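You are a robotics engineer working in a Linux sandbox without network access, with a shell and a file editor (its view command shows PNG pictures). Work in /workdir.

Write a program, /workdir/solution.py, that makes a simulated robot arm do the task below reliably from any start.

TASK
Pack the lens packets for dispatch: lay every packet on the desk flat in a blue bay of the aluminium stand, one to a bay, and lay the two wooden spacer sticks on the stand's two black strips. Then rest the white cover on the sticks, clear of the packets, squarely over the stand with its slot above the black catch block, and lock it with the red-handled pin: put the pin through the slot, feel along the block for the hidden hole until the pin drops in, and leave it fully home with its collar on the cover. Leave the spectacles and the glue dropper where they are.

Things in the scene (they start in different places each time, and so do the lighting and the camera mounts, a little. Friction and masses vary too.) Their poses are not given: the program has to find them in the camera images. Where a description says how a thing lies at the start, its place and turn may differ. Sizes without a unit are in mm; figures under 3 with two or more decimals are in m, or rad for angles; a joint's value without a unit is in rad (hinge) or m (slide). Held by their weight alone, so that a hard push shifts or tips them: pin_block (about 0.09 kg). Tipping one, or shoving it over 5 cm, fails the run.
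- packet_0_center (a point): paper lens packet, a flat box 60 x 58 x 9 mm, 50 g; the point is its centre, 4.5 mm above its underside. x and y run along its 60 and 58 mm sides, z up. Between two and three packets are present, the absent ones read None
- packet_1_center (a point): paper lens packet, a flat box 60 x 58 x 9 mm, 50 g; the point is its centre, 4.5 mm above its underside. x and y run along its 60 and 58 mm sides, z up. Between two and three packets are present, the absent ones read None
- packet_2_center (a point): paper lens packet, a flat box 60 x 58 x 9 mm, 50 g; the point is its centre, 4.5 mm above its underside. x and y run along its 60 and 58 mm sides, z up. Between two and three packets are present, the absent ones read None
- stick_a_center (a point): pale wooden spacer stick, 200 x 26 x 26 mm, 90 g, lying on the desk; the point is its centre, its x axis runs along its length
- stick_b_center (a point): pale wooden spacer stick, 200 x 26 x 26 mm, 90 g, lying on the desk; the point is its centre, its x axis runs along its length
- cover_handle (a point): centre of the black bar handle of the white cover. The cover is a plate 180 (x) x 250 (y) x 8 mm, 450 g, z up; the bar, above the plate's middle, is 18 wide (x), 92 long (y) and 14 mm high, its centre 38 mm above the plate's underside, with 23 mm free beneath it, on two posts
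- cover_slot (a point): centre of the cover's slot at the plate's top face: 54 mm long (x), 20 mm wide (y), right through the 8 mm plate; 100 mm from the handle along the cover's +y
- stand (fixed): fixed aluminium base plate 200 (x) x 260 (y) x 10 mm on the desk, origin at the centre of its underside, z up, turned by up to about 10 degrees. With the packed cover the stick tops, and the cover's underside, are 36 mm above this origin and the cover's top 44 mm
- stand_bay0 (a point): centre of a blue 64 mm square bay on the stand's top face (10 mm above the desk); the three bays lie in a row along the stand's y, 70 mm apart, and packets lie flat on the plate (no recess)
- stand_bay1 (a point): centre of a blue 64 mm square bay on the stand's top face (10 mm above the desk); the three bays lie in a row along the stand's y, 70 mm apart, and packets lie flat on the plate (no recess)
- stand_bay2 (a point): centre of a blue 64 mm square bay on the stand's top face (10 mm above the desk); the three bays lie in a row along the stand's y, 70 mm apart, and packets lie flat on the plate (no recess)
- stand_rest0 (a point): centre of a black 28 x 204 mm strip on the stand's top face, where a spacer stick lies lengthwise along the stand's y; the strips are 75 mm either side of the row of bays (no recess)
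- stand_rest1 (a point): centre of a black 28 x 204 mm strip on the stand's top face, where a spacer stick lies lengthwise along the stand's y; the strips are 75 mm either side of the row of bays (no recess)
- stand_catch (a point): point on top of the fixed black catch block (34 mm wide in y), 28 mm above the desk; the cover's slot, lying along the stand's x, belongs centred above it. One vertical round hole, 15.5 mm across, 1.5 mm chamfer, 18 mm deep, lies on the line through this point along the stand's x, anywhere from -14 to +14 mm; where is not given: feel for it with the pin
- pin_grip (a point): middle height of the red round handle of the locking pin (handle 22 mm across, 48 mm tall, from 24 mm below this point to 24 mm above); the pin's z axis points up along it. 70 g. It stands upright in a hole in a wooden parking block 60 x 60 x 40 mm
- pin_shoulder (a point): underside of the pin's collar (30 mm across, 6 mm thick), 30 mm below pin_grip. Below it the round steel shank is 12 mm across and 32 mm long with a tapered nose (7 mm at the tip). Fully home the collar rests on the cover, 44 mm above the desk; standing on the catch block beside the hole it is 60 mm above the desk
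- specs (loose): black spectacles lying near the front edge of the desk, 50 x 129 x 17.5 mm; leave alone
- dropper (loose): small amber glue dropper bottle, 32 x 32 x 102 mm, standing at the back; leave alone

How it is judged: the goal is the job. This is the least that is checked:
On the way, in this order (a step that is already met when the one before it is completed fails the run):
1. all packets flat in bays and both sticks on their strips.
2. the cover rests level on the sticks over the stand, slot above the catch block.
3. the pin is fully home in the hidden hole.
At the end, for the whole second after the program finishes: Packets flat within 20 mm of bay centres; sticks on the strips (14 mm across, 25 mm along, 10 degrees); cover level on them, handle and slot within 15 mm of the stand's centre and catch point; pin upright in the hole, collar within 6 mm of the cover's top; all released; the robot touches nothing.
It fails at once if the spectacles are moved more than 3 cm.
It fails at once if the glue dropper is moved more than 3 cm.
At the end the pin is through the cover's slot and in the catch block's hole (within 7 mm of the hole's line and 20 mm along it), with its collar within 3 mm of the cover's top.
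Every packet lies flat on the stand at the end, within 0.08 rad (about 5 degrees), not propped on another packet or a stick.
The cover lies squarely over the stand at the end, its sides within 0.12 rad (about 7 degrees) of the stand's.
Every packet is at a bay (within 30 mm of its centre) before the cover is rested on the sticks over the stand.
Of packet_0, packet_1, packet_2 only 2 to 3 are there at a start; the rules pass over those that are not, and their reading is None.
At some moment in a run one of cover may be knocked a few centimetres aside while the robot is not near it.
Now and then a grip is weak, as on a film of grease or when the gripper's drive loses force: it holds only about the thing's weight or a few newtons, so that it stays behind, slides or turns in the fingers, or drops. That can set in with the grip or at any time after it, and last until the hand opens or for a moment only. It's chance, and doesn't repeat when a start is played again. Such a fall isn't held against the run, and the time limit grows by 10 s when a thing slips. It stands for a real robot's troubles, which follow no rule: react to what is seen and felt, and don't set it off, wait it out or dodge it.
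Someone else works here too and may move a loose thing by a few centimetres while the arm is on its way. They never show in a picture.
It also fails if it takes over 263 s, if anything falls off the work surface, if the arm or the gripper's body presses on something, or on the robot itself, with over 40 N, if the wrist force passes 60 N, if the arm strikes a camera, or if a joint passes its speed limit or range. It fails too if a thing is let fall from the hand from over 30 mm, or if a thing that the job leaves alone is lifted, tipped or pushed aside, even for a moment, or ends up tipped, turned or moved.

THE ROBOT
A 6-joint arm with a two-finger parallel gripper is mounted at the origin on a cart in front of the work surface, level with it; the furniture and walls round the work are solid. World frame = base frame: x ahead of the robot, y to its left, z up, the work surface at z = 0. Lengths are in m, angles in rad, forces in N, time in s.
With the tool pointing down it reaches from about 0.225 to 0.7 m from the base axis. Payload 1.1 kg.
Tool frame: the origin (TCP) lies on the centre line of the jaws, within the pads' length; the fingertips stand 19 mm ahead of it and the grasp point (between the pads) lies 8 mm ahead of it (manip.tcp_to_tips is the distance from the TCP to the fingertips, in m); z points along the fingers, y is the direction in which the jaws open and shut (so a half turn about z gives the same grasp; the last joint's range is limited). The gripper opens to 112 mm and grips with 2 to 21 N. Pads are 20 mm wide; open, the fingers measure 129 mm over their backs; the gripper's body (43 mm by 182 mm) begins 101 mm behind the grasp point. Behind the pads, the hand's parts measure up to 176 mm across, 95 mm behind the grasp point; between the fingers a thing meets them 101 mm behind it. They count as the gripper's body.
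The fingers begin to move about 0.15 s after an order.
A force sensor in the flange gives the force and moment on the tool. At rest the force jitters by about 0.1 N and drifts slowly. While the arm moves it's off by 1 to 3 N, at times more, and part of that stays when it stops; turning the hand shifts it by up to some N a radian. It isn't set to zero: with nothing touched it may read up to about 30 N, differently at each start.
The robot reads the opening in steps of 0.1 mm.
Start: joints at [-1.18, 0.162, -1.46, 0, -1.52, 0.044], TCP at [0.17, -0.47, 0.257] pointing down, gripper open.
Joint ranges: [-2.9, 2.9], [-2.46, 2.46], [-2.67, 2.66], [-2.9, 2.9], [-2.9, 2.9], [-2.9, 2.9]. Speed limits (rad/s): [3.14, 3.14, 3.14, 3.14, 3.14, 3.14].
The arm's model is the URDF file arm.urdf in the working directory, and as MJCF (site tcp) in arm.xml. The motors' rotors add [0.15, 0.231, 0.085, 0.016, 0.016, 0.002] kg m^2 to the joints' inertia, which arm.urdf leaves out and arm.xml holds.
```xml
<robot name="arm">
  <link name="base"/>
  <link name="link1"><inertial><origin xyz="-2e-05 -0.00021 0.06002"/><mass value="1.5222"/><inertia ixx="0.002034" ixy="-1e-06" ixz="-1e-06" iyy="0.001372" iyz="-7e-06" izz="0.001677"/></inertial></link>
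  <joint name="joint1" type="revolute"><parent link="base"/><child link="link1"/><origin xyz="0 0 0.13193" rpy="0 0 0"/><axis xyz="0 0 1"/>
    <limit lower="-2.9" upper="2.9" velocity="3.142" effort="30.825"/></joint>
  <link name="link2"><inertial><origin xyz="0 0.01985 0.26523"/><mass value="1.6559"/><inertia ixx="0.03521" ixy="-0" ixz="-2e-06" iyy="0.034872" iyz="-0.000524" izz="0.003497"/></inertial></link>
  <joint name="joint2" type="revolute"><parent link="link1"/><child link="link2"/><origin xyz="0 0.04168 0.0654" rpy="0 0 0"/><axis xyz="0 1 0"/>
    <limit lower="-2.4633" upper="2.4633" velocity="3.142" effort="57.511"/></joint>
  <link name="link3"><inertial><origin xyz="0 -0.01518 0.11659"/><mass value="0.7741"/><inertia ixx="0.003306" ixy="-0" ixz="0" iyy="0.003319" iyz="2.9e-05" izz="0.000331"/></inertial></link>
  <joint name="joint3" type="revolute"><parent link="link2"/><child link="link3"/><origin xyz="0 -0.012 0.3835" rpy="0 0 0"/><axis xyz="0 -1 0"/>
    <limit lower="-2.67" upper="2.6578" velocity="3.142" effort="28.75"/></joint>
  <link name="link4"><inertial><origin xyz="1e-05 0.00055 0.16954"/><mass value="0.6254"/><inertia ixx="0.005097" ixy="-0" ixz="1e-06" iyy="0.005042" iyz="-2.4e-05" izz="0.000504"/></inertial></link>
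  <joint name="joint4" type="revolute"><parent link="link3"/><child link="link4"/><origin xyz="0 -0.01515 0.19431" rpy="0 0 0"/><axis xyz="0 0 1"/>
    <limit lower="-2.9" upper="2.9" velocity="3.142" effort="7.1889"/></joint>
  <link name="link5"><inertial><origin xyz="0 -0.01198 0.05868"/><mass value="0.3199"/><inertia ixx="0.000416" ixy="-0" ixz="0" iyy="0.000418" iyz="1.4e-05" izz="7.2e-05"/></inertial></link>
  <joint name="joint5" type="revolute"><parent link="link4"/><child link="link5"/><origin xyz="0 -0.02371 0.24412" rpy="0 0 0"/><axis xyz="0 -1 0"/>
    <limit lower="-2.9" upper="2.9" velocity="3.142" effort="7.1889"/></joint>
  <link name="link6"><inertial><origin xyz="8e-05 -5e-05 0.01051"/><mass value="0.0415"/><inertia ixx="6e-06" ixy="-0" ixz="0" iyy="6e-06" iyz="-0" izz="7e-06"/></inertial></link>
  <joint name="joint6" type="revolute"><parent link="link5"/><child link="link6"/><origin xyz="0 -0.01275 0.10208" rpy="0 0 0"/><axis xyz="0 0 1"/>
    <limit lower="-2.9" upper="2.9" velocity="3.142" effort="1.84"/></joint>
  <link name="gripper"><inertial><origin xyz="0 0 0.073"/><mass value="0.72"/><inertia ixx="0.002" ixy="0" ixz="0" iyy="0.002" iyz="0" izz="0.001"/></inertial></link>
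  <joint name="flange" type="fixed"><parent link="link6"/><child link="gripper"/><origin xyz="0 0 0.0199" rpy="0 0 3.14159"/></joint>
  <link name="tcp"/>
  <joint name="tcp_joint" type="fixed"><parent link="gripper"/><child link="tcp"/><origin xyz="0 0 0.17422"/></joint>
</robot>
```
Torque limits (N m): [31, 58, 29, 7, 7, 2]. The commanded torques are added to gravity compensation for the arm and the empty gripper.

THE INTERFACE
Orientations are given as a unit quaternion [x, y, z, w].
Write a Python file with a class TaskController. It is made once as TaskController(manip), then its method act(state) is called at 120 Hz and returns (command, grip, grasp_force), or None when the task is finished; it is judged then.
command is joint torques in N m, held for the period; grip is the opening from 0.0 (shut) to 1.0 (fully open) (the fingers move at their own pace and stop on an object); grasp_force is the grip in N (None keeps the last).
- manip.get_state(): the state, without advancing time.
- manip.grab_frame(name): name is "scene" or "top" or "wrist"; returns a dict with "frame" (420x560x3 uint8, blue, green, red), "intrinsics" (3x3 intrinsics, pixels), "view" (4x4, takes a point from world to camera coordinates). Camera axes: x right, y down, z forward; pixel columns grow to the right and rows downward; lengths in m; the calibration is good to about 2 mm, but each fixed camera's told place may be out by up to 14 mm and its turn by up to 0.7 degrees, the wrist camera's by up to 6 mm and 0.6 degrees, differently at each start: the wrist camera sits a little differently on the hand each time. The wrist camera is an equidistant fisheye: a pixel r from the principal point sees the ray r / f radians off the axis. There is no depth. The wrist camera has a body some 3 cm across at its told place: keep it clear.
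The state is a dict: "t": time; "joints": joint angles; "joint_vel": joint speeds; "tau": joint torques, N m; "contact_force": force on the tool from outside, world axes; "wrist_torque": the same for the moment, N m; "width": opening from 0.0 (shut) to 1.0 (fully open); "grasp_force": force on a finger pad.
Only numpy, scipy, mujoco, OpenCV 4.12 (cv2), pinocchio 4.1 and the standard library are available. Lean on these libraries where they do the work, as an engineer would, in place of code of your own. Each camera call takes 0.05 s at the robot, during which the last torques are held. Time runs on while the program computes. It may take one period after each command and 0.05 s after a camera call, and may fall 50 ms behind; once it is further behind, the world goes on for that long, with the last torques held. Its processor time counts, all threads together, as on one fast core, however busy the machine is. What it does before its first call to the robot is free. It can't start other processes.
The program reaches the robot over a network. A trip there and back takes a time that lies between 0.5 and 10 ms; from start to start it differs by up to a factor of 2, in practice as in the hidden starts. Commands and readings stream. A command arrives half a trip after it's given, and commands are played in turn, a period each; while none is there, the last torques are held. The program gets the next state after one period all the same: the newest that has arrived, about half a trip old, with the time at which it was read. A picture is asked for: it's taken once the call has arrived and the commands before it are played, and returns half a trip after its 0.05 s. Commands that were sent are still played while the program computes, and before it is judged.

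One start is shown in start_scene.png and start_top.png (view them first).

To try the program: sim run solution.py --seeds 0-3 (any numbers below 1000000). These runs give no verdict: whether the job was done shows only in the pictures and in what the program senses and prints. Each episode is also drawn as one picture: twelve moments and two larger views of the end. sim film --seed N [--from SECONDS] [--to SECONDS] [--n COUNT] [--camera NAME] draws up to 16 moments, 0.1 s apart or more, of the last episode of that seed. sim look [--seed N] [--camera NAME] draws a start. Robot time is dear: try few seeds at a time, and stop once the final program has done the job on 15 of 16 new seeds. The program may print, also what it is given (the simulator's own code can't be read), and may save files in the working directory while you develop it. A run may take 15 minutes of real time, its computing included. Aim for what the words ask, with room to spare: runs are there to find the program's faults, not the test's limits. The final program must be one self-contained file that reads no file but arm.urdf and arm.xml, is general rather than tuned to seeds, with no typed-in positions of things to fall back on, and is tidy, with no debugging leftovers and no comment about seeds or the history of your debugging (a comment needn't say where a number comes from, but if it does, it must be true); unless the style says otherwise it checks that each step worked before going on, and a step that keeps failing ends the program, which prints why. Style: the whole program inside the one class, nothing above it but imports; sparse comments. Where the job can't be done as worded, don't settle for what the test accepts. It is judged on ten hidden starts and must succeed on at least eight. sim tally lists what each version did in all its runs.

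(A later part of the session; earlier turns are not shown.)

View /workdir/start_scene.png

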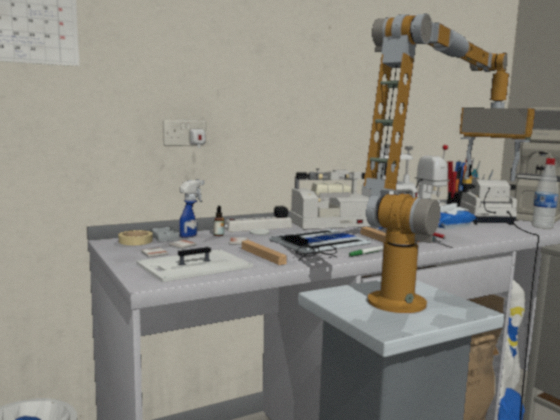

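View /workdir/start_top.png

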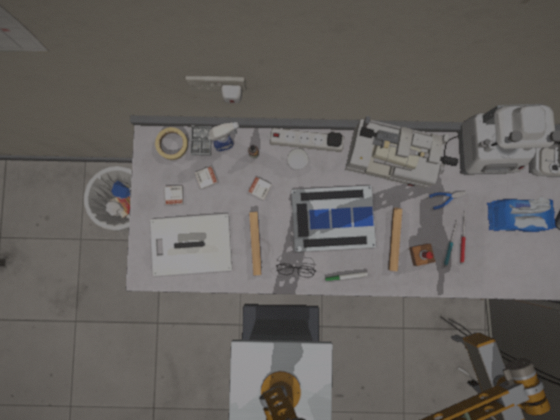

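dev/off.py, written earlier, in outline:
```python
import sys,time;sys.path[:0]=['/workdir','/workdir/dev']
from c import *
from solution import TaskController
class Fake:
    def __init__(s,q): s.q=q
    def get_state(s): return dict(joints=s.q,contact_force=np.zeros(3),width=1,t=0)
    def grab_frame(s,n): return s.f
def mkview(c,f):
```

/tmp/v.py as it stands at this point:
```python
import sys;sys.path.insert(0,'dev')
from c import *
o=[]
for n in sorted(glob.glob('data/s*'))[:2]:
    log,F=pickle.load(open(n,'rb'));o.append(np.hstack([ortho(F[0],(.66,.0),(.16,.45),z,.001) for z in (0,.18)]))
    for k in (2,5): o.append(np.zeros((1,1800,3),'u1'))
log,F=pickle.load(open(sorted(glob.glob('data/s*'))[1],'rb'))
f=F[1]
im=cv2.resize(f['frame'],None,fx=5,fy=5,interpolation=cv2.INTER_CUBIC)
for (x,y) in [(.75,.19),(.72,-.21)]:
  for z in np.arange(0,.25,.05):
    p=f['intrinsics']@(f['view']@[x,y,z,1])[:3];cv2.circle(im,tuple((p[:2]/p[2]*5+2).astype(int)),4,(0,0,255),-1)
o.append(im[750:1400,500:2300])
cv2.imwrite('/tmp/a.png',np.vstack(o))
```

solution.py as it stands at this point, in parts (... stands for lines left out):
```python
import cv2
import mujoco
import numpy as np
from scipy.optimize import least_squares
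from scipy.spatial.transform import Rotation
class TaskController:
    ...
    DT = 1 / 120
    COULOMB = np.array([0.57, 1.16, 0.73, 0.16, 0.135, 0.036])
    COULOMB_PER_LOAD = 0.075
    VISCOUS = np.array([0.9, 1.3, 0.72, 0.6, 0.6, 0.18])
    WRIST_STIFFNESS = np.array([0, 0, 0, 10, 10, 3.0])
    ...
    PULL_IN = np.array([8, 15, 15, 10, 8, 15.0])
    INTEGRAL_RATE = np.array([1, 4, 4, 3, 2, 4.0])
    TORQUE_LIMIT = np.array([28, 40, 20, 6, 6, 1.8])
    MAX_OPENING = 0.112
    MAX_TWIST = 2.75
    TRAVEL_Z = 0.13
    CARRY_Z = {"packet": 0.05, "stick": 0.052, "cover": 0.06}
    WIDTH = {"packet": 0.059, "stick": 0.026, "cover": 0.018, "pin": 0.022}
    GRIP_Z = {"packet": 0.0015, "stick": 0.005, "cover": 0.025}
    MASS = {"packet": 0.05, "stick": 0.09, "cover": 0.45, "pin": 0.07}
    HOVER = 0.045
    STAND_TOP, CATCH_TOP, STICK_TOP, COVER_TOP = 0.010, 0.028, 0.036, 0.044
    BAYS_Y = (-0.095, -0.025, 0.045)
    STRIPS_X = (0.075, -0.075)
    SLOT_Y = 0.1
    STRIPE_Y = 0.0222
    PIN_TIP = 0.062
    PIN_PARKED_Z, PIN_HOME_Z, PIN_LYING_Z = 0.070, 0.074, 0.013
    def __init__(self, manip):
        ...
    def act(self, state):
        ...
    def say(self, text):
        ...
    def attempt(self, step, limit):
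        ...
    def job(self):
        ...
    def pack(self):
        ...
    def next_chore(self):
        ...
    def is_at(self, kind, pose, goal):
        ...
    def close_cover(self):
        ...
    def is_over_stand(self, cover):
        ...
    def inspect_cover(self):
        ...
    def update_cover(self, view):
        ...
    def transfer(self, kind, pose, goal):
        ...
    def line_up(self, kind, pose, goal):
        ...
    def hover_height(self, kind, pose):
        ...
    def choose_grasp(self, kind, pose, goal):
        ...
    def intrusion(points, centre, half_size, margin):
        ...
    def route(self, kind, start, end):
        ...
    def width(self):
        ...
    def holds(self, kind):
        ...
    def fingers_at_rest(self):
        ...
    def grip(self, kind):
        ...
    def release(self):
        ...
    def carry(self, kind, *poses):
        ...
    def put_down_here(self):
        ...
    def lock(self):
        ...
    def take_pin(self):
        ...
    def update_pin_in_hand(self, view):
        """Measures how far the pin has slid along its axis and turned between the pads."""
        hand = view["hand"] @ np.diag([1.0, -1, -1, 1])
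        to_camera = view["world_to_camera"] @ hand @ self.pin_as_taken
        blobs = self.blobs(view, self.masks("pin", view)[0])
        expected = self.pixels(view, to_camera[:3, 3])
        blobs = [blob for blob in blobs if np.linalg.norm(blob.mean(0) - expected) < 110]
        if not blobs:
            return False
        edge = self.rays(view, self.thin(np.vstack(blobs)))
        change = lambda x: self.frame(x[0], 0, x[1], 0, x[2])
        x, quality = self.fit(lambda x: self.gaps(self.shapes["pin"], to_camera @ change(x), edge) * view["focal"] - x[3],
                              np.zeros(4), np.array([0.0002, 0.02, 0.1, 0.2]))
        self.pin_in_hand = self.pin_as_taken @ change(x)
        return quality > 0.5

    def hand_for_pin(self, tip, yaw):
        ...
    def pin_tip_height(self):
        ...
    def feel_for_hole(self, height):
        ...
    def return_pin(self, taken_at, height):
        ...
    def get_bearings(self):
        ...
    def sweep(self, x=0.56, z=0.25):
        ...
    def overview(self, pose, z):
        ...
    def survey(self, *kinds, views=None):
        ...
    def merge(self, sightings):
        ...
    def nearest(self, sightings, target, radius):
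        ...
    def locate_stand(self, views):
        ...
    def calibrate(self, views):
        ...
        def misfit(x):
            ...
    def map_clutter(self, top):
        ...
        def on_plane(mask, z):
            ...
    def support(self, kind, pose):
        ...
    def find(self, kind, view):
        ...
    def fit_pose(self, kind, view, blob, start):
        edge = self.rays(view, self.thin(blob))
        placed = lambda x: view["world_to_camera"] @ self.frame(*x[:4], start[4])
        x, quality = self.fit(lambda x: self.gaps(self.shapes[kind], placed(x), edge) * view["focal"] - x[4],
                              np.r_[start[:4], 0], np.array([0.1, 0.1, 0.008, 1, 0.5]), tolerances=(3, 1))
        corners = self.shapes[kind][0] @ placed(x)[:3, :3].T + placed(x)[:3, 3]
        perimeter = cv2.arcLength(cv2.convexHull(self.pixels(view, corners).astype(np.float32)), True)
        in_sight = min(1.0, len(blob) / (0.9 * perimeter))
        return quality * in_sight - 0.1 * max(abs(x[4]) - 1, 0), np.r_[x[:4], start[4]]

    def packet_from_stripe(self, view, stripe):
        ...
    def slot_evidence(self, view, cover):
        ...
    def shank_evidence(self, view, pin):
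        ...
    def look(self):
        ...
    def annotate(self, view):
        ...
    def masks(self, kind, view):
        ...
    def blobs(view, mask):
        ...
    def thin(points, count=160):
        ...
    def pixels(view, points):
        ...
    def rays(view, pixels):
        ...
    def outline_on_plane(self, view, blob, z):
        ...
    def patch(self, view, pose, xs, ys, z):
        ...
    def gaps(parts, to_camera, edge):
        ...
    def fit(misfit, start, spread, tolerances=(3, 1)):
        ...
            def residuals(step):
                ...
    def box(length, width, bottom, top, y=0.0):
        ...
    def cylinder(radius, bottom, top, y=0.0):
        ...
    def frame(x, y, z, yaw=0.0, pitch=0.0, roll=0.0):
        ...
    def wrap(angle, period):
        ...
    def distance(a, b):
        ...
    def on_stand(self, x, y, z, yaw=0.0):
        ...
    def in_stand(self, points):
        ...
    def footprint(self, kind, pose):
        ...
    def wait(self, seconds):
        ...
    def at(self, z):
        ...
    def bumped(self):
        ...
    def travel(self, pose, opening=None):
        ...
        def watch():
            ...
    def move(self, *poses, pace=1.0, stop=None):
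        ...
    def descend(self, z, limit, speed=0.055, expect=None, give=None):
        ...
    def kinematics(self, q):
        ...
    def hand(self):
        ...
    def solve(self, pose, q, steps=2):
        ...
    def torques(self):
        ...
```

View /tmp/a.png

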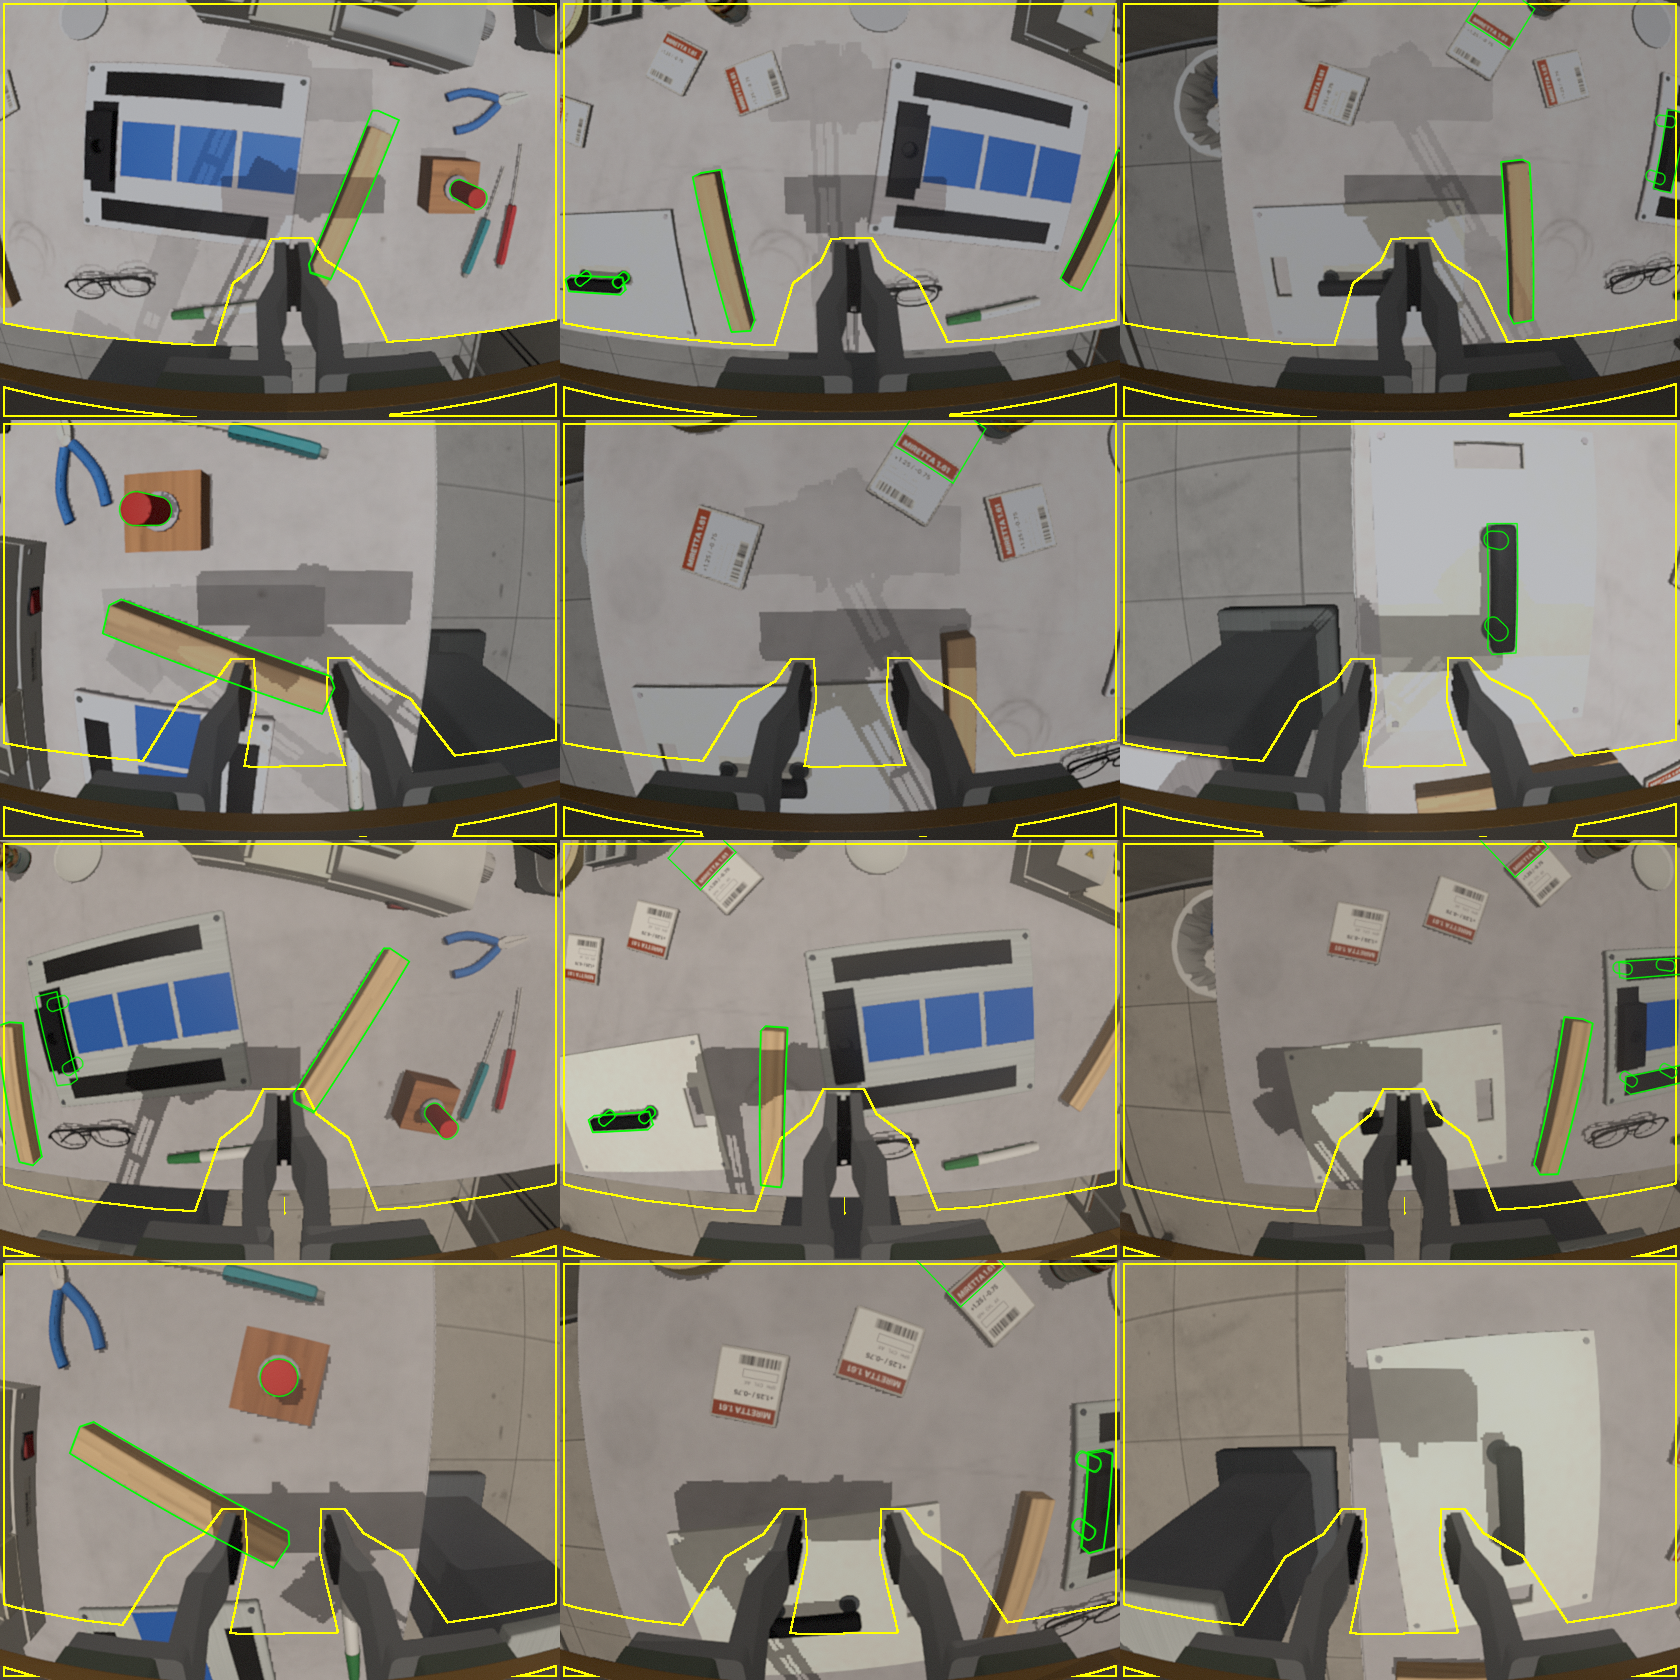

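```bash
cd /workdir; cat > /tmp/v.py <<'EOF'
import sys;sys.path.insert(0,'dev')
from off import *
import pickle
o=[];o2=[];o3=[]
for n in sorted(glob.glob('data/s*')):
    log,F=pickle.load(open(n,'rb'));W=[f for f in F if f['name']=='wrist']
    c=TaskController(Fake(W[0]['q']));c.mount=np.linalg.inv(W[0]['view']@c.hand())
    V=[mkview(c,f) for f in W];c.white=np.median([v['tint'] for v in V[:3]],0);c.stand=c.locate_stand(V[:3]);c.calibrate(V[:8]);[c.annotate(v) for v in V]
    c.packet_from_stripe=lambda v,p:p
    P=[]
    for i in (9,2):
      for s,p in c.find('packet',V[i])[:2]:
        print(p[:3]*1e3,s+c.distance(p,V[i]['eye']));P.append(cv2.resize(np.nan_to_num(c.patch(V[i],p,(-.035,.035),(-.055,.055),.009)),None,fx=4,fy=4,interpolation=cv2.INTER_CUBIC))
    o.append(np.hstack(P))
    o2.append(cv2.resize(V[10]['frame'][80:330,310:460],None,fx=2.4,fy=2.4,interpolation=cv2.INTER_CUBIC))
    print('bar',[np.percentile(V[10]['image'][190:230,370:400].max(2),(10,30)),np.percentile(V[10]['image'][...,1],(50,75,90))])
    v=V[3];im=v['frame'].copy()
    f=dict(W[3]);f['view']=v['world_to_camera']
    o3.append(ortho(f,c.stand,(.11,.15),.01,.0005))
    T=v['world_to_camera']@c.frame(*c.stand)
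    for x in(-.075,.075):
        im=np.nan_to_num(c.patch(V[5],c.stand,(x-.02,x+.02),(-.115,.115),.01)).mean(2);print('strip y',np.where(im[:,20]<90)[0][[0,-1]]-115,'x',np.where(im[115]<90)[0][[0,-1]]-20)
cv2.imwrite('/tmp/a.png',np.vstack(o));
cv2.imwrite('/tmp/b.png',np.hstack(o2+[cv2.resize(V[8]['frame'][50:150,140:240],None,fx=6,fy=6,interpolation=cv2.INTER_CUBIC)]))
EOF
python /tmp/v.py
```

View /tmp/a.png

View /tmp/b.png

```text
[629.6724 377.6867  -7.1345] 0.9646770058070713
[638.884  114.3439  -6.9011] 0.9640623437550175
[630.041  376.4092  -6.0408] 0.9589997650041153
[639.1061 115.265   -5.3933] 0.9643678281420213
bar [array([43.3115, 45.6781]), array([131.7193, 180.3535, 185.6679])]
strip y [-101  101] x [-13  13]
strip y [-101  115] x [-13  20]
[604.076  331.7013  -8.3489] 0.9666008678600396
[631.1939 224.722   -8.8531] 0.965989762129648
[604.8441 330.5043  -7.3431] 0.9636087966545331
[631.752  224.4784  -8.0177] 0.9562543000597402
bar [array([73.4549, 75.5092]), array([133.8928, 155.4143, 196.439 ])]
strip y [-115  115] x [-14  14]
strip y [-101  101] x [-13  13]
[616.3649 329.9273  -7.7102] 0.9669067034885487
[632.9554 177.9224  -7.5492] 0.8505029856995356
[616.9505 328.8537  -8.1142] 0.953928382534286
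[633.5244 178.2909  -5.9409] 0.8276723074107106
bar [array([20.7843, 33.4222]), array([144.1317, 186.3356, 196.6692])]
strip y [-115  115] x [-13  13]
strip y [-101  101] x [-13  13]
[ WARN:0@7.745] global loadsave.cpp:1063 imwrite_ Unsupported depth image for selected encoder is fallbacked to CV_8U.
```

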